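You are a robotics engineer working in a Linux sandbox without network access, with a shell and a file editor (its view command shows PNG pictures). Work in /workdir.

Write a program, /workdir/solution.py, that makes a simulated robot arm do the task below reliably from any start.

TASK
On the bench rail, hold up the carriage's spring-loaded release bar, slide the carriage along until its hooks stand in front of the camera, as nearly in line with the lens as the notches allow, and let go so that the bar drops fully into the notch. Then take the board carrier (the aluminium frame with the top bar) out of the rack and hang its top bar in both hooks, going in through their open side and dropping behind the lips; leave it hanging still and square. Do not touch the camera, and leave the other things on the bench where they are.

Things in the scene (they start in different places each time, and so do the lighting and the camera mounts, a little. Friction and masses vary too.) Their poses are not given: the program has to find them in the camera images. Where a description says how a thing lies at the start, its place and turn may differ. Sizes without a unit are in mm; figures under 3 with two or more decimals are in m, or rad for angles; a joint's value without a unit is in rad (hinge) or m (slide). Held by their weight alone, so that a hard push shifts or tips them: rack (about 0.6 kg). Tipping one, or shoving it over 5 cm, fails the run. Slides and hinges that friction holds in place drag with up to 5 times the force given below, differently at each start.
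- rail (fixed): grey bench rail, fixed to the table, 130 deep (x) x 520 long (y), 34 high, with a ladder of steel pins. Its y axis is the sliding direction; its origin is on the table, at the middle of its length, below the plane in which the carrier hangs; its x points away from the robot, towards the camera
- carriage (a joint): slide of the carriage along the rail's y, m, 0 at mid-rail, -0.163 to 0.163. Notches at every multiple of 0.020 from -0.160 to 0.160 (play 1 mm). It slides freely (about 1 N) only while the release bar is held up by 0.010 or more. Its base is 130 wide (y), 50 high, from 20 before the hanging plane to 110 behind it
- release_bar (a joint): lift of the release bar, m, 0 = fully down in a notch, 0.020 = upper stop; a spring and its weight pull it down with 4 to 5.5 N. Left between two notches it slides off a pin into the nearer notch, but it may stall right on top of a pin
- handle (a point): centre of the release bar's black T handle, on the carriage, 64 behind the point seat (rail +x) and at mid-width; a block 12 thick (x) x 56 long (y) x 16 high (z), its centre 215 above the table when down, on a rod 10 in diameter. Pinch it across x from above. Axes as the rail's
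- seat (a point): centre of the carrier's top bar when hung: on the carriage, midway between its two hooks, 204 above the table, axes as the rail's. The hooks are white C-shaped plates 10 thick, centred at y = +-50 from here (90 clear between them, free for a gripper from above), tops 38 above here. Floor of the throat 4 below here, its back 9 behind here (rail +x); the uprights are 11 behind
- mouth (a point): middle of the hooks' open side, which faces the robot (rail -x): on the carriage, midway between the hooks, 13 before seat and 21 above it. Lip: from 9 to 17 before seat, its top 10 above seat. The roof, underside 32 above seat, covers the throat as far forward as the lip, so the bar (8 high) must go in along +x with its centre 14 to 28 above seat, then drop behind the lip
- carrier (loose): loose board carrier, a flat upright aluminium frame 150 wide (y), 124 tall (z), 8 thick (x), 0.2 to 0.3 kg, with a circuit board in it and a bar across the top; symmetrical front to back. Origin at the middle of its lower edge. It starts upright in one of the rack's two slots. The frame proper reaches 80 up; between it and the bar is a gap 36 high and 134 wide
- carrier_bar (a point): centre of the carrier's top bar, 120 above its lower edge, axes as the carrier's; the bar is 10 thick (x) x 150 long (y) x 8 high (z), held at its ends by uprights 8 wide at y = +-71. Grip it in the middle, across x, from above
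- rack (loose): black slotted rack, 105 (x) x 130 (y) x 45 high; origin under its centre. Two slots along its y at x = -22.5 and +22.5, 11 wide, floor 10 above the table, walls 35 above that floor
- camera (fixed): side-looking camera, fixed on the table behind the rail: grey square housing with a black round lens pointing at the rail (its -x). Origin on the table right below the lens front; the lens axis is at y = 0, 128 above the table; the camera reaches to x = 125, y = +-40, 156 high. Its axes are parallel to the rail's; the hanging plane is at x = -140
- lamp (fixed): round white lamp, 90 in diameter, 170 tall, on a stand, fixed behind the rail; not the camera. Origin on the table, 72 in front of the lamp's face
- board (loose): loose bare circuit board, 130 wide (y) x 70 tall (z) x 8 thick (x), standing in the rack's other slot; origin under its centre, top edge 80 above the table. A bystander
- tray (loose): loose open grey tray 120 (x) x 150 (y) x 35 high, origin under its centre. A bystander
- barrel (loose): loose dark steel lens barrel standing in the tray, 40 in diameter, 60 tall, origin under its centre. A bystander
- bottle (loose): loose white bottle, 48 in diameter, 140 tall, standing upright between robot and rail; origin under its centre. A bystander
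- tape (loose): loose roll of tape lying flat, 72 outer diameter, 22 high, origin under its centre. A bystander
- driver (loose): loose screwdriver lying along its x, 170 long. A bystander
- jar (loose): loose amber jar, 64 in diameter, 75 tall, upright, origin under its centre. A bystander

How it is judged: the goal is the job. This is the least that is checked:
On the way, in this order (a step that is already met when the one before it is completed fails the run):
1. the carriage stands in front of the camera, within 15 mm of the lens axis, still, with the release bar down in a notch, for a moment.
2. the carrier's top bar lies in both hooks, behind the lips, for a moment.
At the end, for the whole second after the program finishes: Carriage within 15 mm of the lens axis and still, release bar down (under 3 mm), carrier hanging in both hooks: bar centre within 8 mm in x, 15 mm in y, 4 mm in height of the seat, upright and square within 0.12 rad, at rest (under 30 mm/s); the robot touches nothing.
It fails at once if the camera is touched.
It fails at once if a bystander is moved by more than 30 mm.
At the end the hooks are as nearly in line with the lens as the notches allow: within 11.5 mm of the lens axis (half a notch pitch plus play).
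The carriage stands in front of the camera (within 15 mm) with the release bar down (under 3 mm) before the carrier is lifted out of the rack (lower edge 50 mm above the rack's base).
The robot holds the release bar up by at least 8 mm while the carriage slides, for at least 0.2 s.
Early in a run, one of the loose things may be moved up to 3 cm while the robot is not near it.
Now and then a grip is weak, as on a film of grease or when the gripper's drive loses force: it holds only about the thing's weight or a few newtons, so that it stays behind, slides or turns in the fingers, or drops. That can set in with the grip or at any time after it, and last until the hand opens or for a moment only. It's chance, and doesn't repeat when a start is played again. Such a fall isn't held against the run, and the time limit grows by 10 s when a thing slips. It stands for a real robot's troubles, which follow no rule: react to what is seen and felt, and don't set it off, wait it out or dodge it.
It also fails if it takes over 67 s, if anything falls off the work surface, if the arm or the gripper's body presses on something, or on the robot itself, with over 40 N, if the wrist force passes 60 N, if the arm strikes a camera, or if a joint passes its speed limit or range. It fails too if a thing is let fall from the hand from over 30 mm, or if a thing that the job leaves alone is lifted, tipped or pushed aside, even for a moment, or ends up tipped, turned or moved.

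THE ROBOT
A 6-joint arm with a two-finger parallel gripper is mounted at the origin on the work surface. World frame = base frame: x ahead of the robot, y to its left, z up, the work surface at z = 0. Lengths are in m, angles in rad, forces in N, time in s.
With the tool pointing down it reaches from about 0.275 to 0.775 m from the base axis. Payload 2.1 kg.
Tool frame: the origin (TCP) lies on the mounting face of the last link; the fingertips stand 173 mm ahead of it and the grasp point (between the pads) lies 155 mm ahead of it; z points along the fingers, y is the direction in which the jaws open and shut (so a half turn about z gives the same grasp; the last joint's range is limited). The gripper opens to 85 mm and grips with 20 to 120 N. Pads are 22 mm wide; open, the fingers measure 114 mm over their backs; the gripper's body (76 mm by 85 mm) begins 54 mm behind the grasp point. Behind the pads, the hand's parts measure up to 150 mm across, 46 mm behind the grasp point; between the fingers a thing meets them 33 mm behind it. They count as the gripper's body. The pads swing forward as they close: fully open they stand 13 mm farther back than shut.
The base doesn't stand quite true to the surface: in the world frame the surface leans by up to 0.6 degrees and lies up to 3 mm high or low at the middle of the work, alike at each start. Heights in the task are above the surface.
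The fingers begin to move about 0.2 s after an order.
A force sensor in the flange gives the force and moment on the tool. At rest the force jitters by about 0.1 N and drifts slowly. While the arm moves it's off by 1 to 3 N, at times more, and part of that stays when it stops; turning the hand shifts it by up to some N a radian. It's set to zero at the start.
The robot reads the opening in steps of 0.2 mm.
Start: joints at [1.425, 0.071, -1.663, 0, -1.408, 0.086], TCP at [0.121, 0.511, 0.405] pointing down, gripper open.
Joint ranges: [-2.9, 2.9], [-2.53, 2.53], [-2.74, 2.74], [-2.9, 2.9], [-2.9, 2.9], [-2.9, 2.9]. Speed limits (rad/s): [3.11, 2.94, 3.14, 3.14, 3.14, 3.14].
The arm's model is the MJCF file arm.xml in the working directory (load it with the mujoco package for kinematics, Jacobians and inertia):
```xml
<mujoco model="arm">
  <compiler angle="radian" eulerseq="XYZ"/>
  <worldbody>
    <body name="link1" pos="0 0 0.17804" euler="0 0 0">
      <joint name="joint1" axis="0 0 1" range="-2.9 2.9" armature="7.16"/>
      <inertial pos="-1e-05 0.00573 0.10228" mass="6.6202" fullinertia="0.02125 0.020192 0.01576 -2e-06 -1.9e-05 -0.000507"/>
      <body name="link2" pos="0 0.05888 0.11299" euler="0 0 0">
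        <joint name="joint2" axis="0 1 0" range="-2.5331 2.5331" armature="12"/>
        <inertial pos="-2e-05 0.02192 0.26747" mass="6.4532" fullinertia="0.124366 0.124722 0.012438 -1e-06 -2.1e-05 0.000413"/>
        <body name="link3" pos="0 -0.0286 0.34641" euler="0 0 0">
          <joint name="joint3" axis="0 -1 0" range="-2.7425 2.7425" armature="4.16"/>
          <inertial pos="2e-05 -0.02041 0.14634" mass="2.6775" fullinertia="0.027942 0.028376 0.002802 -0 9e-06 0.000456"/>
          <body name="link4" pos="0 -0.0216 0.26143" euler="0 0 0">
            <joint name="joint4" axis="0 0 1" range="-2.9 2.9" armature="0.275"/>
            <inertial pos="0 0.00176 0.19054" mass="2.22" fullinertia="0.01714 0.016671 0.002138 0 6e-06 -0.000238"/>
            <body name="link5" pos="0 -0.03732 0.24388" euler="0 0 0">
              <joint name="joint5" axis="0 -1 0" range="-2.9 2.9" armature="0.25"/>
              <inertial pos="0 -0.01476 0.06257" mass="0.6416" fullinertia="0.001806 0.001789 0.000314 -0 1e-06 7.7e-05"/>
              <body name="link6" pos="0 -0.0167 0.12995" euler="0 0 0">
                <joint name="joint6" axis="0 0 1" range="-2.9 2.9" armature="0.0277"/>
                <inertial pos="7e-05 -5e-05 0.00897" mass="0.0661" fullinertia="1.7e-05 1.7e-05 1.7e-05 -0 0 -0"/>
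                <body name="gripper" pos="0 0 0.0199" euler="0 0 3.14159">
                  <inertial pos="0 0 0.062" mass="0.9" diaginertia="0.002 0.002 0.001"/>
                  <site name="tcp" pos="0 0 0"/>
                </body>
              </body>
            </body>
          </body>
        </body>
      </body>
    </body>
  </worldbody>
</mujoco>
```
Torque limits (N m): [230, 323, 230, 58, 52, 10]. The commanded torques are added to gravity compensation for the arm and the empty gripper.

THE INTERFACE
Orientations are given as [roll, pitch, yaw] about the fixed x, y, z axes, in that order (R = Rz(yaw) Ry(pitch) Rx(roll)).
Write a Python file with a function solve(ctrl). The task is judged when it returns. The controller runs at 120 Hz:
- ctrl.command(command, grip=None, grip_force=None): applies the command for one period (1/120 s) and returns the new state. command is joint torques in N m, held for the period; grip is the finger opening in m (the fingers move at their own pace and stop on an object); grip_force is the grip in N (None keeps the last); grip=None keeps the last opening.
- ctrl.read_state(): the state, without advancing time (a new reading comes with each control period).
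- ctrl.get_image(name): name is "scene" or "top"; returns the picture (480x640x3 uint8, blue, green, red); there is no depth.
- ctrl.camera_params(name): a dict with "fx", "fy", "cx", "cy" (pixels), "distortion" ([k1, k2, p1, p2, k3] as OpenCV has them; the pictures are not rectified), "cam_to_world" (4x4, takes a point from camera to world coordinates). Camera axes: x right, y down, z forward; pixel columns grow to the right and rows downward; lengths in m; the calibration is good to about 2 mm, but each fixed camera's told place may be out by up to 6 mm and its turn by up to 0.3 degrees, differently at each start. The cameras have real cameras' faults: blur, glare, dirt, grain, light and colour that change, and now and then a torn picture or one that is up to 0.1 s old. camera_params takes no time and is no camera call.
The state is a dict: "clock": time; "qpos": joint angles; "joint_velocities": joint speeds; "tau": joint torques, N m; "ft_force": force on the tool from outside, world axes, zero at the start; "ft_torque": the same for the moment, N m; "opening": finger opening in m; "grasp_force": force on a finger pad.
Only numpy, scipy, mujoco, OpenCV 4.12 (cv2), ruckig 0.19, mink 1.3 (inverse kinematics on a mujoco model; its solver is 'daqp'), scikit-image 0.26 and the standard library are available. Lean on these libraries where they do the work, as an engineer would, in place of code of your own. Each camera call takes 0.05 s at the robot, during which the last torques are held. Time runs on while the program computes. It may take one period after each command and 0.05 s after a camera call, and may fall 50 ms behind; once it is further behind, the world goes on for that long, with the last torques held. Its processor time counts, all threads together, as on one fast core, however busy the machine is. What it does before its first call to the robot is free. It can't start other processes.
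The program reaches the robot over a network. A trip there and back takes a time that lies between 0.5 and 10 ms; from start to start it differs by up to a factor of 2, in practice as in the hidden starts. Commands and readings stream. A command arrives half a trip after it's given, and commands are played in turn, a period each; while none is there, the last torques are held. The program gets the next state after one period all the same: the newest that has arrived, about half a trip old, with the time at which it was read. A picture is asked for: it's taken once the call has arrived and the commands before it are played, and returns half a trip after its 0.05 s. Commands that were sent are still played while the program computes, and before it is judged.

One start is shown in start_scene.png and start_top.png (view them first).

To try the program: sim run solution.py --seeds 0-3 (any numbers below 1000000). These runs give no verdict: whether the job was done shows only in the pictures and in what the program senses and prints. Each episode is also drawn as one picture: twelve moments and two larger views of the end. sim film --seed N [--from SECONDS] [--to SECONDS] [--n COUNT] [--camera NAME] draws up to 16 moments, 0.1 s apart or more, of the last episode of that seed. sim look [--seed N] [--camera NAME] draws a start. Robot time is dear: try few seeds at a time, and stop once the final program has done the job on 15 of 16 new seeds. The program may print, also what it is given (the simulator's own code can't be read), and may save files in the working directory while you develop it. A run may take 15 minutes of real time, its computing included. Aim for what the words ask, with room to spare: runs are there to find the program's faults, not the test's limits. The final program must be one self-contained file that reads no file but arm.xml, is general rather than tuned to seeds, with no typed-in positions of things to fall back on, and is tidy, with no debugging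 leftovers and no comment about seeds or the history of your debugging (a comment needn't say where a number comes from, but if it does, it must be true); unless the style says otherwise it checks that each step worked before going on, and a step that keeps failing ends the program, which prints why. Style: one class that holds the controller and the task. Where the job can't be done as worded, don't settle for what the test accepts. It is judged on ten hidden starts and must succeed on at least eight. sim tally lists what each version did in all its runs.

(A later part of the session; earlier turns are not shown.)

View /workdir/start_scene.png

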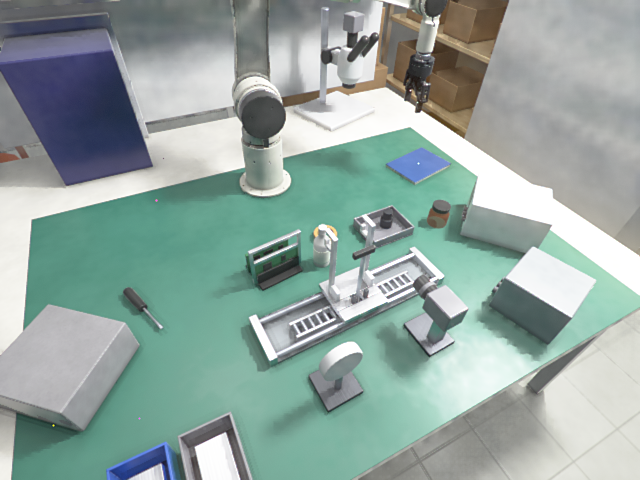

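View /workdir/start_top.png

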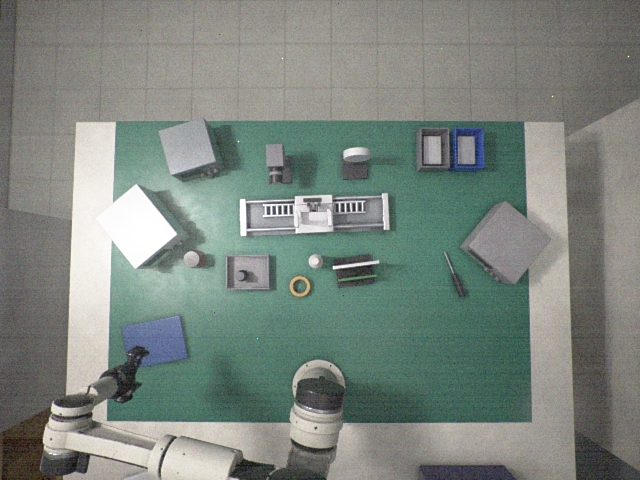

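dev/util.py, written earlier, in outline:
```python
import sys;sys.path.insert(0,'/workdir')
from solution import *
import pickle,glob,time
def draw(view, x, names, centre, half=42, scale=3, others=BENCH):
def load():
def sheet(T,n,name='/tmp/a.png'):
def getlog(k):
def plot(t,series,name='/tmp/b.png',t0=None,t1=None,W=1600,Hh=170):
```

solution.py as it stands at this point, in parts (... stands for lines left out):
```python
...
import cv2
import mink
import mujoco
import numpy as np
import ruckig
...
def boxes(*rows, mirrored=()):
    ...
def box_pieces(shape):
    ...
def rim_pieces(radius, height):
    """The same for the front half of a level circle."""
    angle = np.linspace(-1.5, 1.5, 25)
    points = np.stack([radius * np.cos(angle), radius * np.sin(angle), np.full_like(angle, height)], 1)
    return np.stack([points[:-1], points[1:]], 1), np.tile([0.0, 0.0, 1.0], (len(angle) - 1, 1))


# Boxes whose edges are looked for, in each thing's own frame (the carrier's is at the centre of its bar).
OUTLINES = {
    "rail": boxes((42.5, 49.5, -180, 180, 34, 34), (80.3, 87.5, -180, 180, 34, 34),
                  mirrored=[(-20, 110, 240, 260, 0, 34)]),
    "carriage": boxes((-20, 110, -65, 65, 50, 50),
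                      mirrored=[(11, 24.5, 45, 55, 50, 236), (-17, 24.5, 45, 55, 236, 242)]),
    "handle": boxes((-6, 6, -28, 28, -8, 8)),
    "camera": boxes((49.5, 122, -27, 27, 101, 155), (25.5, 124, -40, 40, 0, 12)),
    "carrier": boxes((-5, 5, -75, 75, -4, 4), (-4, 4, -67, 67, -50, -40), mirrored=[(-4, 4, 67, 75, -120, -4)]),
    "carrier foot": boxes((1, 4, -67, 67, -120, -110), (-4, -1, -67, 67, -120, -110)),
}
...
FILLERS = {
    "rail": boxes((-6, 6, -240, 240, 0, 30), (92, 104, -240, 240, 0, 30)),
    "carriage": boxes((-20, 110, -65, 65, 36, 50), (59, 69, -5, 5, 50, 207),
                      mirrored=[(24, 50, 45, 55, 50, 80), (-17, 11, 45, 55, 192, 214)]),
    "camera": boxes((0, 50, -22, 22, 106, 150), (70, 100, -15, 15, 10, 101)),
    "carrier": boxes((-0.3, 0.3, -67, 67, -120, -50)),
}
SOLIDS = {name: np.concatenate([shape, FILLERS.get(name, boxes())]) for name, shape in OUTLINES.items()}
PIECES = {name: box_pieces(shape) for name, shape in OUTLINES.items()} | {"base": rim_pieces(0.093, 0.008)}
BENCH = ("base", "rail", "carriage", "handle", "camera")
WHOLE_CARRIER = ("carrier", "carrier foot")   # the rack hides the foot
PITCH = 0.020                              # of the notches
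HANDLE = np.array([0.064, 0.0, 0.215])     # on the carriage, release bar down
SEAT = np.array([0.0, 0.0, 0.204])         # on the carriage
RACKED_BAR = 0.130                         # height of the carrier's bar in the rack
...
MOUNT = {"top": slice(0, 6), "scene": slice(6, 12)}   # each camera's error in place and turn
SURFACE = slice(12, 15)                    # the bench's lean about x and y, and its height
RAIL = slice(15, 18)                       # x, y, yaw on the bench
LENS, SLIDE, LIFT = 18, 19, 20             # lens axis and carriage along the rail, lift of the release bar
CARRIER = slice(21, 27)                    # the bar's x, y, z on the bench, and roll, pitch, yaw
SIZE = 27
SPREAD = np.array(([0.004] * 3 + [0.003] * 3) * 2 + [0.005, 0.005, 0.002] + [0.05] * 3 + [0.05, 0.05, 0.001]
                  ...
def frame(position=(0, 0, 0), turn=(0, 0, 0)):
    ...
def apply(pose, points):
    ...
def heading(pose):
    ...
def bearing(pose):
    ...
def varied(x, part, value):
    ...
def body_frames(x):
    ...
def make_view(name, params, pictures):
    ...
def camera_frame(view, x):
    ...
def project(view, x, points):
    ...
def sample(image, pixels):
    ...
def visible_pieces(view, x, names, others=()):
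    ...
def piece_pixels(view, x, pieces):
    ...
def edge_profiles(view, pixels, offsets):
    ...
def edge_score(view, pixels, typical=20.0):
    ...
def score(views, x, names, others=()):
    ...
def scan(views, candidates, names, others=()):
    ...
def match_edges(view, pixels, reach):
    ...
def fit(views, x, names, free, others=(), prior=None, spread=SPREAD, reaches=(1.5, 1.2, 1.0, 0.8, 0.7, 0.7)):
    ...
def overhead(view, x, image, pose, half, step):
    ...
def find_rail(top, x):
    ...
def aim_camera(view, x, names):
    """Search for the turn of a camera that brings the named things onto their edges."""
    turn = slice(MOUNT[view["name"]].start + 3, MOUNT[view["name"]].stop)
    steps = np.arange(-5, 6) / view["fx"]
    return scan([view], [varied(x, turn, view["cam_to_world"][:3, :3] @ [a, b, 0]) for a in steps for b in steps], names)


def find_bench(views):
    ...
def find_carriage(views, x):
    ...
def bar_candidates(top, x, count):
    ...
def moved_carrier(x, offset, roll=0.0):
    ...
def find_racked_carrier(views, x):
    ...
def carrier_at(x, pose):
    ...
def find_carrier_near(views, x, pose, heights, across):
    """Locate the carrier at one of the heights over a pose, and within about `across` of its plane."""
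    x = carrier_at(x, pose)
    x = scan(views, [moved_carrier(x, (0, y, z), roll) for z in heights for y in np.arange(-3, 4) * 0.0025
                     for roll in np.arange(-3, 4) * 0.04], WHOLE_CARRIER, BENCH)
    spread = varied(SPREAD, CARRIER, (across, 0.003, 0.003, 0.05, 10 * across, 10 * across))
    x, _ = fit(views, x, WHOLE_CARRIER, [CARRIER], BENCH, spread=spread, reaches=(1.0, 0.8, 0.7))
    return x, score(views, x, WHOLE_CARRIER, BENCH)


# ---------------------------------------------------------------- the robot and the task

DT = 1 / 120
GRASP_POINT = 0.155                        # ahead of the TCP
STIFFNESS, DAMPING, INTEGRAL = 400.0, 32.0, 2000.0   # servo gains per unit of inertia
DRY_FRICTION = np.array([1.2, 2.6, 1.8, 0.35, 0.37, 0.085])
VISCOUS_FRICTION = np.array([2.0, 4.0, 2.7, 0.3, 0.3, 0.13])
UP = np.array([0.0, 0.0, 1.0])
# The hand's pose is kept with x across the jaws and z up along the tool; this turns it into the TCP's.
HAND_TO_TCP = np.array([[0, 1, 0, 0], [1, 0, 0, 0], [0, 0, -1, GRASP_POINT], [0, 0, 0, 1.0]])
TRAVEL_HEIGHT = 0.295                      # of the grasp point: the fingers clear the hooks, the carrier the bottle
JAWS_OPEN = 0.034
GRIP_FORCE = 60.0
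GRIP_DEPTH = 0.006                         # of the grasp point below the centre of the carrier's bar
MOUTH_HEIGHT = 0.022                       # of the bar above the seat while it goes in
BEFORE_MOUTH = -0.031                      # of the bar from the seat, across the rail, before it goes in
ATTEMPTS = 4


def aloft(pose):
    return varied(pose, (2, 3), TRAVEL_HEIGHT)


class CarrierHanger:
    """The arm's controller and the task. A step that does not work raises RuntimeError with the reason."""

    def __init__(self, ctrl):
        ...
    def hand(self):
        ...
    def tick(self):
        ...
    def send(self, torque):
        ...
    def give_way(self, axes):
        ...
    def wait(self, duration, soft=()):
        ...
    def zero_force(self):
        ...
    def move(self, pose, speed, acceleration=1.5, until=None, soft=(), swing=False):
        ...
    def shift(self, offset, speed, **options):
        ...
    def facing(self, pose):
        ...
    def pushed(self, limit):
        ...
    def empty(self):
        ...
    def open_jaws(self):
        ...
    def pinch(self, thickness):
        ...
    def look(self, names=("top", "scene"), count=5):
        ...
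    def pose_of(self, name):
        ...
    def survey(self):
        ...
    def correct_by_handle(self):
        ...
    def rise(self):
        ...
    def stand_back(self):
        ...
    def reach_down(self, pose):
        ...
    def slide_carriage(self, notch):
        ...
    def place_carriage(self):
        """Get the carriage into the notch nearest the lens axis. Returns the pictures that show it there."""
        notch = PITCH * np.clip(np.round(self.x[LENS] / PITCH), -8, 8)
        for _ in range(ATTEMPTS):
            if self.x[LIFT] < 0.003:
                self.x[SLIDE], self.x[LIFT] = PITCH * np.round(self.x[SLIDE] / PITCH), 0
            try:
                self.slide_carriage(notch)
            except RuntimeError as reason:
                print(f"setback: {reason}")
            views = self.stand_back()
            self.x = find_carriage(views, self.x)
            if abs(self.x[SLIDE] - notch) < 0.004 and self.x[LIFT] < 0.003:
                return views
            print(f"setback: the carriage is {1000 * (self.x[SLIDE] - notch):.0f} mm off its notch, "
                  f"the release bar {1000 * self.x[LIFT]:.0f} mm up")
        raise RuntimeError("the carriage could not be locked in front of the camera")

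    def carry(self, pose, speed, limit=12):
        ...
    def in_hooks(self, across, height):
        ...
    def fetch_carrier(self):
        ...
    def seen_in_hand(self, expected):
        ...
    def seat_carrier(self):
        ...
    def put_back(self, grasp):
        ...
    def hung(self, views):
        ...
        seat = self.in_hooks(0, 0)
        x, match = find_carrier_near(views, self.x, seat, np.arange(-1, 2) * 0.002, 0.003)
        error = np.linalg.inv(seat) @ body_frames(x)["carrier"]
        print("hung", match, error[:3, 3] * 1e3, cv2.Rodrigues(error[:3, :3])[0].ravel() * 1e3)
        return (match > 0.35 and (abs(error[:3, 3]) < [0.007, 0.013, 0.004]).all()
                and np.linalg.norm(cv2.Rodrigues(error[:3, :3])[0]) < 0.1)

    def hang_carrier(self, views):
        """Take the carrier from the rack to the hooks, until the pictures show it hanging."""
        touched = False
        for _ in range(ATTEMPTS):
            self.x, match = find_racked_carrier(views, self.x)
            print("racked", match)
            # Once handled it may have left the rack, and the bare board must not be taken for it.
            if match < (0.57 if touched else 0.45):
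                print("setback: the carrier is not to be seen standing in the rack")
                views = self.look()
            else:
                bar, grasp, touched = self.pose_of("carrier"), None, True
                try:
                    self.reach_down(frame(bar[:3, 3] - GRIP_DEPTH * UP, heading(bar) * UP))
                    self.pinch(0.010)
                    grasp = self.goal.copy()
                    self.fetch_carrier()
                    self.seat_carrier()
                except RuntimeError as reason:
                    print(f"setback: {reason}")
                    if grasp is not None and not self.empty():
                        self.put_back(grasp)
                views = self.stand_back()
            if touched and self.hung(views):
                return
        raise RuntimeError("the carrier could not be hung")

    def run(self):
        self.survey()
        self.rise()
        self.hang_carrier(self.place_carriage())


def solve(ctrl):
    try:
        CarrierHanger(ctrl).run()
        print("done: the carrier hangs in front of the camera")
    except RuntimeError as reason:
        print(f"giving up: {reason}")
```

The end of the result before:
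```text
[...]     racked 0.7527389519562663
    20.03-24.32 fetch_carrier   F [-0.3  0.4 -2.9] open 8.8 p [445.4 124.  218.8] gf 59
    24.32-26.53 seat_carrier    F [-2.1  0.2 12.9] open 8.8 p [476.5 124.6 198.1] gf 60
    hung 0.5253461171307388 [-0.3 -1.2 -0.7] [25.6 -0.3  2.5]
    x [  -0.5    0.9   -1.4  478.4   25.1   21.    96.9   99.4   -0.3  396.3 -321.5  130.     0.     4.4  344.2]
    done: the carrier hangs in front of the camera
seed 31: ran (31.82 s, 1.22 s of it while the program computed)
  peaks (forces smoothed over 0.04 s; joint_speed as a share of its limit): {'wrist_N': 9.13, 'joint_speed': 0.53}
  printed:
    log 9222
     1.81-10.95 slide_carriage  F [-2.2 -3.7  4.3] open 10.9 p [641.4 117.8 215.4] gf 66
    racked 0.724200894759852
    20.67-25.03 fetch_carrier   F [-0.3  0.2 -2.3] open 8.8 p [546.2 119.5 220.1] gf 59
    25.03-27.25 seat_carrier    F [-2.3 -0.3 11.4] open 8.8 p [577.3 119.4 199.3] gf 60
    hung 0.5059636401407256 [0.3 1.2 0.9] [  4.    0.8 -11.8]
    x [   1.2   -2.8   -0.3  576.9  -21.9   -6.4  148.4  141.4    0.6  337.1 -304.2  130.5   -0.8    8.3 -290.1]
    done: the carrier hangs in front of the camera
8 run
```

```bash
cd /workdir; sed -i 's/self.x\[LIFT\] < 0.003/self.x[LIFT] < BAR_DOWN/' solution.py; sed -i 's/^ATTEMPTS = 4/BAR_DOWN = 0.005                           # seen lift under which the release bar is in a notch, not on a pin\n&/' solution.py
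cat > dev/diff.py <<'E'
from util import *
import os,sys
T=[]
for k in sys.argv[1:]:
    L=getlog(k);g=[]
    for i in(0,1,-1):
        a=np.log(cv2.GaussianBlur(L['views'][i][1][0]['image'].mean(2),None,.7)+10);g.append(a-cv2.GaussianBlur(a,None,6))
    im=(np.stack(g,2)*150+128).clip(0,255).astype('uint8')[130:340,150:490].copy();cv2.putText(im,k,(2,12),0,.45,(0,0,0));T.append(im)
sheet(T,5)
E
cd dev; python diff.py $(ls ../logs | cut -c1-4 | grep -v 8120); cd ..
cat > dev/inj1.py <<'E'

_rd=CarrierHanger.reach_down;_sh=CarrierHanger.shift;N={'rd':0,'sl':0,'seat':0}
def rd(self,pose):
    if pose[2,3]<.17 and N['rd']==0: N['rd']=1;pose=pose@OFF
    _rd(self,pose)
CarrierHanger.reach_down=rd
def sh(self,off,speed,**k):
    if speed==0.07 and N['sl']==0 and SLIP:
        N['sl']=1;u=k['until'];t0=self.state['clock']
        def until():
            if self.state['clock']>t0+.55:self.grip=.02
            return u()
        k['until']=until
    return _sh(self,off,speed,**k)
CarrierHanger.shift=sh
_seat=CarrierHanger.seat_carrier
def seat(self):
    N['seat']+=1
    if BACK and N['seat']==1: raise RuntimeError('injected')
    _seat(self)
CarrierHanger.seat_carrier=seat
E
inj(){ (cat solution.py dev/tail.py; echo "$2"; cat dev/inj1.py) > inject.py; sim run inject.py --seeds $1; }
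inj 32 "OFF=frame((0,0,.015));SLIP=1;BACK=0"; inj 33 "OFF=frame((0,0,.004),(.13,0,0));SLIP=0;BACK=0"; inj 34 "OFF=frame();SLIP=0;BACK=1"
```

View /tmp/a.png

```text
seed 32: ran (44.1 s, 1.5 s of it while the program computed)
  peaks (forces smoothed over 0.04 s; joint_speed as a share of its limit): {'wrist_N': 9.37, 'joint_speed': 0.55}
  printed:
    log 9097
     1.97-11.31 slide_carriage  F [ 0.2 -0.3  0.2] open 20.0 p [582.1 112.8 213.1] gf 0
    setback: the carriage is -101 mm off its notch, the release bar -1 mm up
    14.28-22.88 slide_carriage  F [0.6 4.5 6.2] open 10.9 p [582.7 115.4 214. ] gf 66
    racked 0.7317055185362636
    31.51-35.30 fetch_carrier   F [-0.6 -0.2 -2. ] open 8.0 p [487.9 119.2 218.5] gf 62
    setback: the bar meets the hooks
    inhand 0.5779074380526739 [  0.    2.4 -16.7] -0.006028223624344519
    36.22-36.55 seen_in_hand    F [ 0.6  0.1 -0.2] open 8.0 p [488.4 119.2 218.4] gf 62
    35.30-39.59 seat_carrier    F [-1.7 -0.5 12.6] open 8.0 p [518.8 115.2 211.3] gf 63
    hung 0.53816250489982 [-0.1 -1.4 -1.5] [15.6 -5.8 -2.3]
    x [ -1.5  -2.4  -1.5 513.4 -21.5 -43.1 135.4 139.1  -0.3 387.6 387.7 130.3  -0.2 -16.3 255.4]
    done: the carrier hangs in front of the camera
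seed 32 drawn, picture: /workdir/pics/film_38_32.png
1 run
seed 33: ran (35.39 s, 2.23 s of it while the program computed)
  peaks (forces smoothed over 0.04 s; joint_speed as a share of its limit): {'wrist_N': 8.96, 'joint_speed': 0.51}
  printed:
    log 1345
     2.31-11.38 slide_carriage  F [ 1.  -2.9  5.8] open 10.9 p [ 606.9 -188.2  214.2] gf 67
    racked 0.737355080962755
    21.73-25.40 fetch_carrier   F [ 0.1 -0.3 -3.3] open 8.6 p [ 511.8 -183.1  218.9] gf 59
    setback: the bar meets the hooks
    inhand 0.6253118689871997 [-0.1 -1.  -6. ] -0.13004019038970405
    26.38-26.71 seen_in_hand    F [0.2 0.2 0.1] open 8.6 p [ 512.4 -183.7  219. ] gf 59
    25.40-30.41 seat_carrier    F [-1.6  0.1 12.8] open 8.6 p [ 542.9 -184.1  201.3] gf 60
    hung 0.5083664219063357 [-0.1  0.3 -0.1] [ 0.  -8.8 -2.5]
    x [   1.6   -1.2   -0.9  550.4  -65.8  -61.9 -113.8 -119.1    0.3  329.3 -325.1  129.5   -0.2    1.7 -349.8]
    done: the carrier hangs in front of the camera
seed 33 drawn, picture: /workdir/pics/film_39_33.png
1 run
seed 34: ran (49.43 s, 1.88 s of it while the program computed)
  peaks (forces smoothed over 0.04 s; joint_speed as a share of its limit): {'wrist_N': 21.56, 'joint_speed': 0.54}
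  printed:
    log 8682
     1.70-10.03 slide_carriage  F [-0.8 -3.9  1.9] open 10.9 p [622.8 -78.4 215. ] gf 66
    racked 0.7205117075197438
    19.15-23.33 fetch_carrier   F [ 0.1 -0.1 -2.5] open 8.4 p [527.9 -81.8 220.4] gf 62
    setback: injected
    23.33-28.78 put_back        F [-0.6  0.1 15.4] open 8.4 p [397.7 311.5 130.2] gf 62
    hung 0.19469442235258813 [ 0.5 -7.  -2.2] [18.4  0.4 13.6]
    racked 0.7229443331730127
    38.12-42.31 fetch_carrier   F [-0.2 -0.3 -2.3] open 8.8 p [527.9 -81.8 220.4] gf 59
    42.31-44.57 seat_carrier    F [-1.9  0.4 11.3] open 8.8 p [558.9 -80.6 198.5] gf 60
    hung 0.5572433084665451 [-1.2  0.7 -1.8] [  5.  -10.2  -0.6]
    x [ -0.3   1.3   0.2 555.5  -1.9  38.8 -71.5 -78.7  -0.2 396.4 311.2 130.    0.1 -15.8 334.4]
    done: the carrier hangs in front of the camera
seed 34 drawn, picture: /workdir/pics/film_40_34.png
1 run
```

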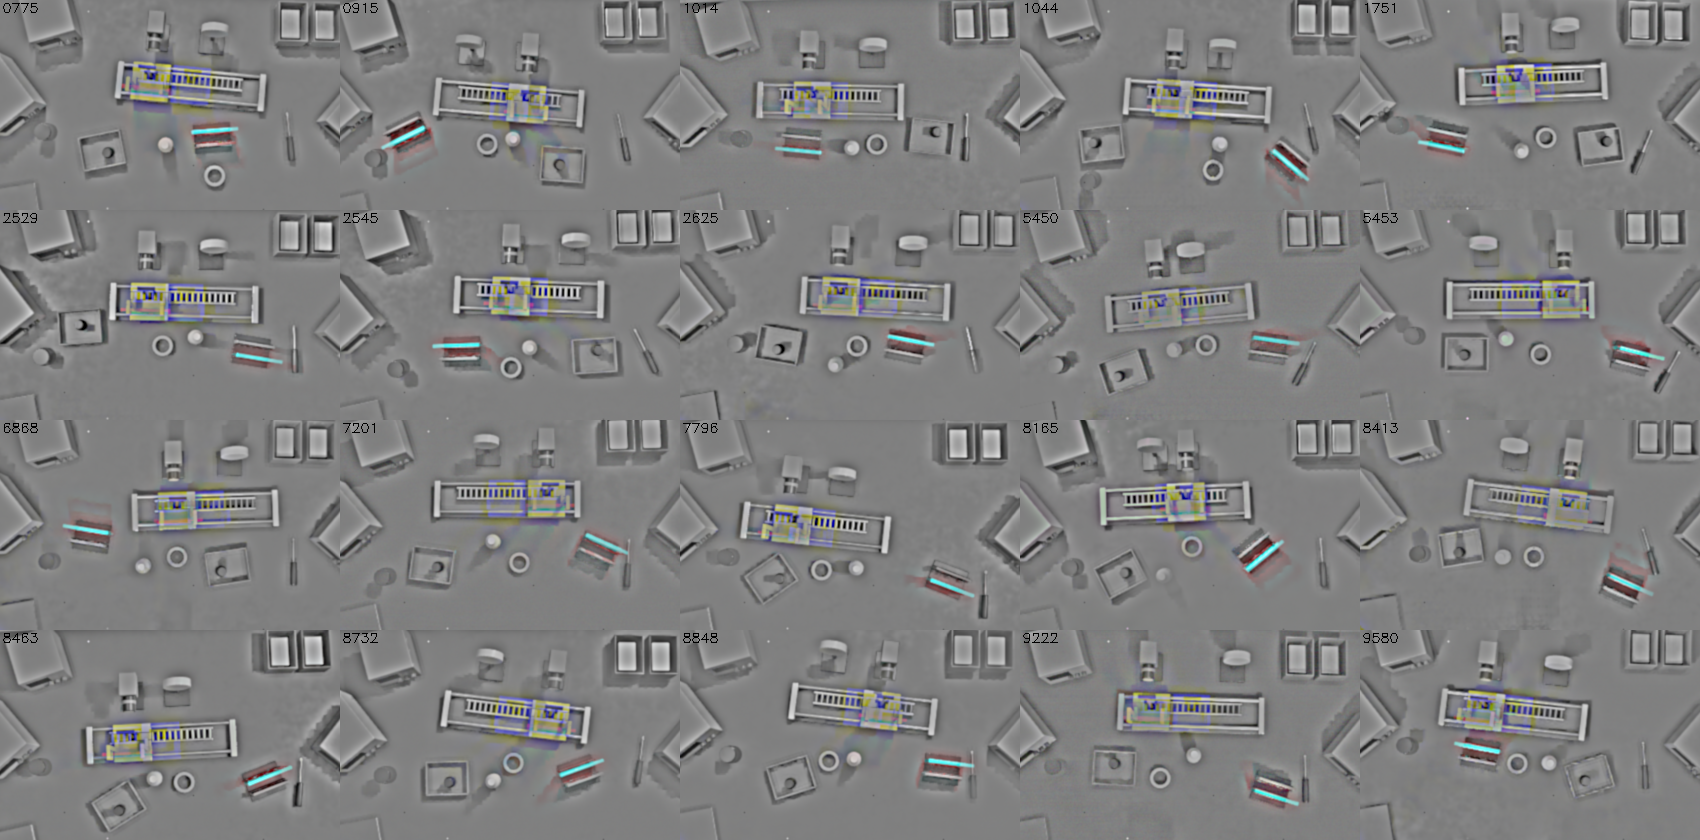

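```bash
cd /workdir; python - <<'E'
import re
s=open('solution.py').read()
s=re.sub(r' *print\("(inhand|hung|racked)".*\n','',s)
def sub(a,b):
    global s
    assert a in s,a
    s=s.replace(a,b)
i=s.index('    def hang_carrier');j=s.index('    def run')
s=s[:i]+'''    def transfer_carrier(self):
        """One try at taking the carrier from the rack to the hooks."""
        bar = self.pose_of("carrier")
        self.reach_down(frame(bar[:3, 3] - GRIP_DEPTH * UP, heading(bar) * UP))
        self.pinch(0.010)
        grasp = self.goal.copy()
        try:
            self.fetch_carrier()
            self.seat_carrier()
        except RuntimeError:
            if not self.empty():
                self.put_back(grasp)
            raise

    def hang_carrier(self, views):
        """Take the carrier from the rack to the hooks, until the pictures show it hanging."""
        handled = False
        for _ in range(ATTEMPTS):
            self.x, match = find_racked_carrier(views, self.x)
            # Once handled it may have left the rack, and the bare board must not be taken for it.
            if match > (0.57 if handled else 0.45):
                handled, problem = True, "the carrier is not seen hanging square in the hooks"
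                try:
                    self.transfer_carrier()
                except RuntimeError as reason:
                    problem = reason
                views = self.stand_back()
            else:
                problem = "the carrier is seen neither standing in the rack nor hanging in the hooks"
                views = self.look()
            if handled and self.hung(views):
                return
            print(f"setback: {problem}")
        raise RuntimeError(problem)

'''+s[j:]
sub('''        self.hang_carrier(self.place_carriage())
''','''        views = self.place_carriage()
        self.hang_carrier(views)
        print(f"done: the carrier hangs in the hooks, {1000 * abs(self.x[SLIDE] - self.x[LENS]):.1f} mm "
              "from the lens axis")
''')
sub('''        print("done: the carrier hangs in front of the camera")
''','')
sub('''(the carrier's is at the centre of its bar).
''','''(the carrier's is at the centre of its bar).
# Sizes that the task does not give were measured in the cameras' pictures.
''')
sub('''    """Locate the carrier at one of the heights over a pose, and within about `across` of its plane."""''','''    """Locate the carrier at about one of the heights over a pose, and within about `across` of its plane.

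    Returns x and the edge score."""''')
sub('''SIZE = 27
''','''SIZE = 27
# How far each entry is expected to lie from its first guess.
''')
sub('''    steps = np.arange(-5, 6) / view["fx"]
    return scan([view], [varied(x, turn, view["cam_to_world"][:3, :3] @ [a, b, 0]) for a in steps for b in steps], names)''','''    steps, axes = np.arange(-5, 6) / view["fx"], view["cam_to_world"][:3, :3]
    return scan([view], [varied(x, turn, axes @ [a, b, 0]) for a in steps for b in steps], names)''')
sub('DRY_FRICTION = np.array([1.2, 2.6, 1.8, 0.35, 0.37, 0.085])\n','DRY_FRICTION = np.array([1.2, 2.6, 1.8, 0.35, 0.37, 0.085])     # fed forward, N m\n')
sub('0.3, 0.3, 0.13])\n','0.3, 0.3, 0.13])   # fed forward, N m s\n')
sub('def aloft(pose):\n','def aloft(pose):\n    """The pose at travelling height."""\n')
open('solution.py','w').write(s)
E
awk 'length>120{print FILENAME": "FNR}' solution.py; sed -n '/the robot and the task/,$p' solution.py
```

```bash
cd /workdir; sim run solution.py --seeds 100-107
```

```text
# ---------------------------------------------------------------- the robot and the task

DT = 1 / 120
GRASP_POINT = 0.155                        # ahead of the TCP
STIFFNESS, DAMPING, INTEGRAL = 400.0, 32.0, 2000.0   # servo gains per unit of inertia
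DRY_FRICTION = np.array([1.2, 2.6, 1.8, 0.35, 0.37, 0.085])     # fed forward, N m
VISCOUS_FRICTION = np.array([2.0, 4.0, 2.7, 0.3, 0.3, 0.13])   # fed forward, N m s
UP = np.array([0.0, 0.0, 1.0])
# The hand's pose is kept with x across the jaws and z up along the tool; this turns it into the TCP's.
HAND_TO_TCP = np.array([[0, 1, 0, 0], [1, 0, 0, 0], [0, 0, -1, GRASP_POINT], [0, 0, 0, 1.0]])
TRAVEL_HEIGHT = 0.295                      # of the grasp point: the fingers clear the hooks, the carrier the bottle
JAWS_OPEN = 0.034
GRIP_FORCE = 60.0
GRIP_DEPTH = 0.006                         # of the grasp point below the centre of the carrier's bar
MOUTH_HEIGHT = 0.022                       # of the bar above the seat while it goes in
BEFORE_MOUTH = -0.031                      # of the bar from the seat, across the rail, before it goes in
BAR_DOWN = 0.005                           # seen lift under which the release bar is in a notch, not on a pin
ATTEMPTS = 4


def aloft(pose):
    """The pose at travelling height."""
    return varied(pose, (2, 3), TRAVEL_HEIGHT)


class CarrierHanger:
    """The arm's controller and the task. A step that does not work raises RuntimeError with the reason."""

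    def __init__(self, ctrl):
        self.ctrl = ctrl
        self.model = mujoco.MjModel.from_xml_path("arm.xml")
        self.model.opt.gravity[:] = 0        # the robot compensates for gravity itself
        self.data = mujoco.MjData(self.model)
        self.reference = mink.Configuration(self.model)
        self.ik_task = mink.FrameTask("tcp", "site", position_cost=1.0, orientation_cost=0.5)
        self.ik_limits = [mink.ConfigurationLimit(self.model)]
        self.state = ctrl.read_state()
        self.reference.update(self.state["qpos"])
        self.speed, self.integral = np.zeros(6), np.zeros(6)
        self.force, self.tare = np.zeros(3), np.zeros(3)
        self.grip, self.grip_force = None, None
        self.goal = self.hand()
        self.home = aloft(self.goal)
        self.x = self.covariance = None

    # ------------------------------------------------------------ control

    def hand(self):
        """The measured pose of the hand, at the grasp point."""
        self.data.qpos[:] = self.state["qpos"]
        mujoco.mj_kinematics(self.model, self.data)
        site, tcp = self.data.site("tcp"), np.eye(4)
        tcp[:3, :3], tcp[:3, 3] = site.xmat.reshape(3, 3), site.xpos
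        return tcp @ np.linalg.inv(HAND_TO_TCP)

    def tick(self):
        """Servo towards the goal for one period."""
        self.ik_task.set_target(mink.SE3.from_matrix(self.goal @ HAND_TO_TCP))
        speed = mink.solve_ik(self.reference, [self.ik_task], DT, "daqp", 1e-9, limits=self.ik_limits)
        error = self.reference.q - self.state["qpos"]
        self.reference.integrate_inplace(speed, DT)
        wanted_speed, acceleration = (speed + self.speed) / 2, np.clip((speed - self.speed) / DT, -12, 12)
        self.speed = speed
        self.integral += INTEGRAL * DT * np.clip(error, -0.003, 0.003)
        acceleration += STIFFNESS * error + DAMPING * (wanted_speed - self.state["joint_velocities"]) + self.integral

        self.data.qpos[:], self.data.qvel[:] = self.state["qpos"], wanted_speed
        mujoco.mj_forward(self.model, self.data)
        torque = np.zeros(6)
        mujoco.mj_mulM(self.model, self.data, torque, acceleration)
        friction = DRY_FRICTION * np.tanh(wanted_speed / 0.01) + VISCOUS_FRICTION * wanted_speed
        self.send(torque + self.data.qfrc_bias + friction)

    def send(self, torque):
        self.state = self.ctrl.command(torque, grip=self.grip, grip_force=self.grip_force)
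        self.force += 0.3 * (self.state["ft_force"] - self.tare - self.force)

    def give_way(self, axes):
        """One period's shift of the goal that yields to the force along the given unit vectors."""
        shift = np.zeros(3)
        for axis in axes:
            push = self.force @ axis
            shift += axis * DT * np.clip((push - np.clip(push, -1.5, 1.5)) / 1200, -0.02, 0.02)
        return shift

    def wait(self, duration, soft=()):
        for _ in range(round(duration / DT)):
            self.goal[:3, 3] += self.give_way(soft)
            self.tick()

    def zero_force(self):
        self.wait(0.15)
        self.tare, self.force = self.tare + self.force, np.zeros(3)

    def move(self, pose, speed, acceleration=1.5, until=None, soft=(), swing=False):
        """Move the hand in a straight line, or swing it round the base, yielding along the soft axes.

        Returns False if until() stopped it."""
        start = self.goal.copy()
        arc = bearing(pose) - bearing(start) if swing else 0.0
        pose = frame(turn=-arc * UP) @ pose
        path, turn = (pose - start)[:3, 3], cv2.Rodrigues(pose[:3, :3] @ start[:3, :3].T)[0].ravel()
        length = max(np.linalg.norm(path), 0.5 * abs(arc), 0.4 * np.linalg.norm(turn), 1e-6)
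        planner, plan, now = ruckig.Ruckig(1, DT), ruckig.InputParameter(1), ruckig.OutputParameter(1)
        plan.target_position = [length]
        plan.max_velocity, plan.max_acceleration, plan.max_jerk = [speed], [acceleration], [8 * acceleration]
        arrived, result = True, ruckig.Result.Working
        while result == ruckig.Result.Working:
            result = planner.update(plan, now)
            now.pass_to_input(plan)
            start[:3, 3] += self.give_way(soft)
            share = now.new_position[0] / length
            on_line = varied(frame(turn=share * turn) @ start, np.s_[:3, 3], start[:3, 3] + share * path)
            self.goal = frame(turn=share * arc * UP) @ on_line
            self.tick()
            if arrived and until is not None and until():
                arrived, result = False, ruckig.Result.Working
                plan.control_interface = ruckig.ControlInterface.Velocity
                plan.max_acceleration, plan.max_jerk = [2.5], [80.0]
        return arrived

    def shift(self, offset, speed, **options):
        return self.move(frame(offset) @ self.goal, speed, **options)

    def facing(self, pose):
        """The pose, or the same grasp turned by half a turn: the nearer one that the last joint can reach."""
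        options = [pose, pose @ frame(turn=np.pi * UP)]
        turns = [(heading(hand) - heading(self.goal) + np.pi) % (2 * np.pi) - np.pi for hand in options]
        last_joint = self.reference.q[5] + bearing(pose) - bearing(self.goal)
        return options[int(np.argmin([abs(turn) + 10 * (abs(last_joint - turn) > 2.6) for turn in turns]))]

    def pushed(self, limit):
        return np.linalg.norm(self.force) > limit

    def empty(self):
        return self.state["opening"] < 0.005

    def open_jaws(self):
        self.grip = JAWS_OPEN
        for _ in range(20):
            self.wait(0.1)
            if self.state["opening"] > JAWS_OPEN - 0.004:
                return
        raise RuntimeError("the jaws do not open")

    def pinch(self, thickness):
        """Close gently on a thing, letting the hand centre itself on it, then grip firmly."""
        soft = self.goal[:3, [0, 2]].T
        for _ in range(ATTEMPTS):
            self.zero_force()
            self.grip_force = 20
            for opening in np.arange(JAWS_OPEN, thickness - 0.004, -0.025 * DT):
                self.grip = opening
                self.wait(DT, soft)
            self.grip = 0.0
            self.wait(0.35, soft)
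            self.grip_force = GRIP_FORCE
            self.wait(0.4, soft)
            if abs(self.state["opening"] - thickness) > 0.0035:
                raise RuntimeError(f"the jaws closed to {self.state['opening']:.4f} m instead of {thickness}")
            if self.state["grasp_force"] > 0.85 * GRIP_FORCE:
                return
            print("setback: the grip is weak")
            self.open_jaws()
        raise RuntimeError("the grip stays weak")

    # ------------------------------------------------------------ seeing

    def look(self, names=("top", "scene"), count=5):
        """Take pictures, with the arm held at rest by its joints' friction."""
        pictures = {name: [] for name in names}
        self.wait(0.2)
        for _ in range(count):
            for name in names:
                self.send(np.zeros(6))
                pictures[name].append(self.ctrl.get_image(name))
        return [make_view(name, self.ctrl.camera_params(name), pictures[name]) for name in names]

    def pose_of(self, name):
        return body_frames(self.x)[name]

    def survey(self):
        for _ in range(ATTEMPTS):
            views = self.look()
            self.x, self.covariance = find_bench(views)
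            missing = [name for name in BENCH if score(views, self.x, [name], BENCH) < 0.35]
            if not missing:
                return
        raise RuntimeError(f"not found in the pictures: {', '.join(missing)}")

    def correct_by_handle(self):
        """The pinch has centred the hand on the handle: correct the estimate across the rail by that."""
        handle, count = self.pose_of("handle"), len(self.covariance)
        across = handle[:3, 0]
        slope = np.array([(body_frames(varied(self.x, k, self.x[k] + 1e-5))["handle"] - handle)[:3, 3] @ across
                          for k in range(count)]) / 1e-5
        gain = self.covariance @ slope / (slope @ self.covariance @ slope + 0.0005 ** 2)
        self.x[:count] += gain * ((self.hand() - handle)[:3, 3] @ across)
        self.covariance -= np.outer(gain, slope @ self.covariance)

    # ------------------------------------------------------------ the task

    def rise(self):
        self.move(aloft(self.goal), 0.25)

    def stand_back(self):
        """Let go, take the hand out of the cameras' way, and look."""
        self.open_jaws()
        self.rise()
        self.move(self.home, 0.7, 2.0, swing=True)
        return self.look()

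    def reach_down(self, pose):
        """Bring the open hand over a pose and down to it."""
        pose = self.facing(pose)
        self.grip = JAWS_OPEN
        self.move(aloft(pose), 0.7, 2.0, swing=True)
        self.zero_force()
        if not (self.move(frame(0.035 * UP) @ pose, 0.15, until=lambda: self.pushed(10))
                and self.move(pose, 0.06, until=lambda: self.pushed(8))):
            raise RuntimeError("the hand met something on its way down")

    def slide_carriage(self, notch):
        """Lift the release bar, slide the carriage to the notch and lower the bar into it."""
        across, along, up = self.pose_of("rail")[:3, :3].T
        self.reach_down(self.pose_of("handle"))
        self.pinch(0.012)
        self.correct_by_handle()
        self.shift((0.0165 - self.x[LIFT]) * up, 0.04, until=lambda: self.pushed(20), soft=[across, along])
        self.wait(0.15)
        if self.force @ up > -2.5:
            raise RuntimeError("the release bar did not come up with the hand")
        if not self.shift((notch - self.x[SLIDE]) * along, 0.07, acceleration=0.3, soft=[across],
                          until=lambda: self.empty() or abs(self.force @ along) > 12):
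            raise RuntimeError("the carriage did not slide with the hand")
        self.wait(0.1)
        self.shift(-0.0175 * up, 0.025, until=lambda: self.force @ up > 2, soft=[across, along])
        # Take up the notch's play on the side of the lens axis.
        side = np.sign(self.x[LENS] - notch) * along
        self.wait(0.15, [across, along, up])
        self.shift(0.003 * side, 0.008, until=lambda: self.force @ side < -4)

    def place_carriage(self):
        """Get the carriage into the notch nearest the lens axis. Returns the pictures that show it there."""
        notch = PITCH * np.clip(np.round(self.x[LENS] / PITCH), -8, 8)
        for _ in range(ATTEMPTS):
            if self.x[LIFT] < BAR_DOWN:
                self.x[SLIDE], self.x[LIFT] = PITCH * np.round(self.x[SLIDE] / PITCH), 0
            try:
                self.slide_carriage(notch)
            except RuntimeError as reason:
                print(f"setback: {reason}")
            views = self.stand_back()
            self.x = find_carriage(views, self.x)
            if abs(self.x[SLIDE] - notch) < 0.004 and self.x[LIFT] < BAR_DOWN:
                return views
            print(f"setback: the carriage is {1000 * (self.x[SLIDE] - notch):.0f} mm off its notch, "
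                  f"the release bar {1000 * self.x[LIFT]:.0f} mm up")
        raise RuntimeError("the carriage could not be locked in front of the camera")

    def carry(self, pose, speed, limit=12):
        """Move with the carrier in the hand. Returns False if it meets something."""
        arrived = self.move(pose, speed, 0.7, until=lambda: self.empty() or self.pushed(limit))
        if self.empty():
            raise RuntimeError("the carrier slipped out of the hand")
        return arrived

    def in_hooks(self, across, height):
        """A pose of the carrier's bar relative to the seat."""
        return self.pose_of("carriage") @ frame(SEAT + [across, 0, height])

    def fetch_carrier(self):
        """Lift the pinched carrier out of the rack and bring it before the hooks' mouth."""
        self.shift(0.02 * UP, 0.08, until=lambda: self.pushed(15), soft=[self.goal[:3, 0]])
        self.wait(0.1)
        if self.empty() or self.force @ UP > -1.0 or self.state["grasp_force"] < 0.6 * GRIP_FORCE:
            raise RuntimeError("the carrier did not come up firmly with the hand")
        front = self.facing(self.in_hooks(BEFORE_MOUTH, MOUTH_HEIGHT - GRIP_DEPTH))
        if not (self.carry(aloft(self.goal), 0.3) and self.carry(aloft(front), 0.35) and self.carry(front, 0.2)):
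            raise RuntimeError("the carrier met something on its way")

    def seen_in_hand(self, expected):
        """The pose of the carrier's bar after it may have slid or turned in the fingers, or None if not seen."""
        x, match = find_carrier_near(self.look(["scene"], 3), self.x, expected, np.arange(-0.024, 0.003, 0.002), 0.0003)
        return body_frames(x)["carrier"] if match > 0.38 else None

    def seat_carrier(self):
        """Put the bar through the mouth and lower it behind the lips."""
        front = self.in_hooks(BEFORE_MOUTH, MOUTH_HEIGHT)
        held = nominal = np.linalg.inv(front) @ self.goal      # the hand's pose relative to the bar
        for attempt in range(ATTEMPTS):
            self.zero_force()
            if self.carry(self.in_hooks(0, MOUTH_HEIGHT) @ held, 0.04, limit=4.5):
                up = front[:3, 2]
                self.move(self.in_hooks(0, -0.005) @ held, 0.02, until=lambda: self.force @ up > 4)
                return
            print("setback: the bar meets the hooks")
            self.carry(front @ held, 0.06, limit=20)
            # The carrier has moved in the fingers. Look how; failing that, feel for the mouth higher up.
            bar = self.seen_in_hand(self.goal @ np.linalg.inv(nominal)) if attempt == 0 else None
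            held = frame(0.006 * UP) @ held if bar is None else np.linalg.inv(bar) @ self.goal
            self.carry(front @ held, 0.06)
        raise RuntimeError("the bar does not go into the hooks")

    def put_back(self, grasp):
        """Stand the carrier in the rack again, where it was taken."""
        if np.linalg.norm((self.goal - grasp)[:2, 3]) > 0.01:
            self.move(aloft(self.goal), 0.15, 0.7)
            self.move(aloft(grasp), 0.35, 0.7)
            self.move(frame(0.07 * UP) @ grasp, 0.2, 0.7)
        self.zero_force()
        self.move(grasp, 0.04, until=lambda: self.pushed(5))

    def hung(self, views):
        """Whether the pictures show the carrier hanging square in both hooks."""
        seat = self.in_hooks(0, 0)
        x, match = find_carrier_near(views, self.x, seat, np.arange(-1, 2) * 0.002, 0.003)
        error = np.linalg.inv(seat) @ body_frames(x)["carrier"]
        return (match > 0.35 and (abs(error[:3, 3]) < [0.007, 0.013, 0.004]).all()
                and np.linalg.norm(cv2.Rodrigues(error[:3, :3])[0]) < 0.1)

    def transfer_carrier(self):
        """One try at taking the carrier from the rack to the hooks."""
        bar = self.pose_of("carrier")
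        self.reach_down(frame(bar[:3, 3] - GRIP_DEPTH * UP, heading(bar) * UP))
        self.pinch(0.010)
        grasp = self.goal.copy()
        try:
            self.fetch_carrier()
            self.seat_carrier()
        except RuntimeError:
            if not self.empty():
                self.put_back(grasp)
            raise

    def hang_carrier(self, views):
        """Take the carrier from the rack to the hooks, until the pictures show it hanging."""
        handled = False
        for _ in range(ATTEMPTS):
            self.x, match = find_racked_carrier(views, self.x)
            # Once handled it may have left the rack, and the bare board must not be taken for it.
            if match > (0.57 if handled else 0.45):
                handled, problem = True, "the carrier is not seen hanging square in the hooks"
                try:
                    self.transfer_carrier()
                except RuntimeError as reason:
                    problem = reason
                views = self.stand_back()
            else:
                problem = "the carrier is seen neither standing in the rack nor hanging in the hooks"
                views = self.look()
            if handled and self.hung(views):
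                return
            print(f"setback: {problem}")
        raise RuntimeError(problem)

    def run(self):
        self.survey()
        self.rise()
        views = self.place_carriage()
        self.hang_carrier(views)
        print(f"done: the carrier hangs in the hooks, {1000 * abs(self.x[SLIDE] - self.x[LENS]):.1f} mm "
              "from the lens axis")


def solve(ctrl):
    try:
        CarrierHanger(ctrl).run()
    except RuntimeError as reason:
        print(f"giving up: {reason}")
```

```text
seed 100: ran (30.84 s, 1.4 s of it while the program computed)
  peaks (forces smoothed over 0.04 s; joint_speed as a share of its limit): {'wrist_N': 8.56, 'joint_speed': 0.54}
  printed:
    done: the carrier hangs in the hooks, 8.5 mm from the lens axis
seed 101: ran (30.94 s, 1.23 s of it while the program computed)
  peaks (forces smoothed over 0.04 s; joint_speed as a share of its limit): {'wrist_N': 10.94, 'joint_speed': 0.54}
  printed:
    done: the carrier hangs in the hooks, 1.7 mm from the lens axis
seed 102: ran (31.12 s, 1.48 s of it while the program computed)
  peaks (forces smoothed over 0.04 s; joint_speed as a share of its limit): {'wrist_N': 10.59, 'joint_speed': 0.51}
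  printed:
    done: the carrier hangs in the hooks, 3.4 mm from the lens axis
seed 103: ran (30.74 s, 1.34 s of it while the program computed)
  peaks (forces smoothed over 0.04 s; joint_speed as a share of its limit): {'wrist_N': 10.29, 'joint_speed': 0.54}
  printed:
    done: the carrier hangs in the hooks, 1.5 mm from the lens axis
seed 104: ran (30.37 s, 1.13 s of it while the program computed)
  peaks (forces smoothed over 0.04 s; joint_speed as a share of its limit): {'wrist_N': 8.78, 'joint_speed': 0.55}
  printed:
    done: the carrier hangs in the hooks, 1.5 mm from the lens axis
seed 105: ran (29.99 s, 1.43 s of it while the program computed)
  peaks (forces smoothed over 0.04 s; joint_speed as a share of its limit): {'wrist_N': 8.41, 'joint_speed': 0.53}
  printed:
    done: the carrier hangs in the hooks, 2.2 mm from the lens axis
seed 106: ran (29.23 s, 1.02 s of it while the program computed)
  peaks (forces smoothed over 0.04 s; joint_speed as a share of its limit): {'wrist_N': 9.84, 'joint_speed': 0.53}
  printed:
    done: the carrier hangs in the hooks, 8.3 mm from the lens axis
seed 107: ran (32.93 s, 1.32 s of it while the program computed)
  peaks (forces smoothed over 0.04 s; joint_speed as a share of its limit): {'wrist_N': 12.82, 'joint_speed': 0.55}
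  printed:
    setback: the grip is weak
    done: the carrier hangs in the hooks, 4.5 mm from the lens axis
seed 100 drawn, picture: /workdir/pics/film_48_100.png
seed 101 drawn, picture: /workdir/pics/film_48_101.png
seed 102 drawn, picture: /workdir/pics/film_48_102.png
seed 103 drawn, picture: /workdir/pics/film_48_103.png
seed 104 drawn, picture: /workdir/pics/film_48_104.png
seed 105 drawn, picture: /workdir/pics/film_48_105.png
seed 106 drawn, picture: /workdir/pics/film_48_106.png
seed 107 drawn, picture: /workdir/pics/film_48_107.png
8 run
```

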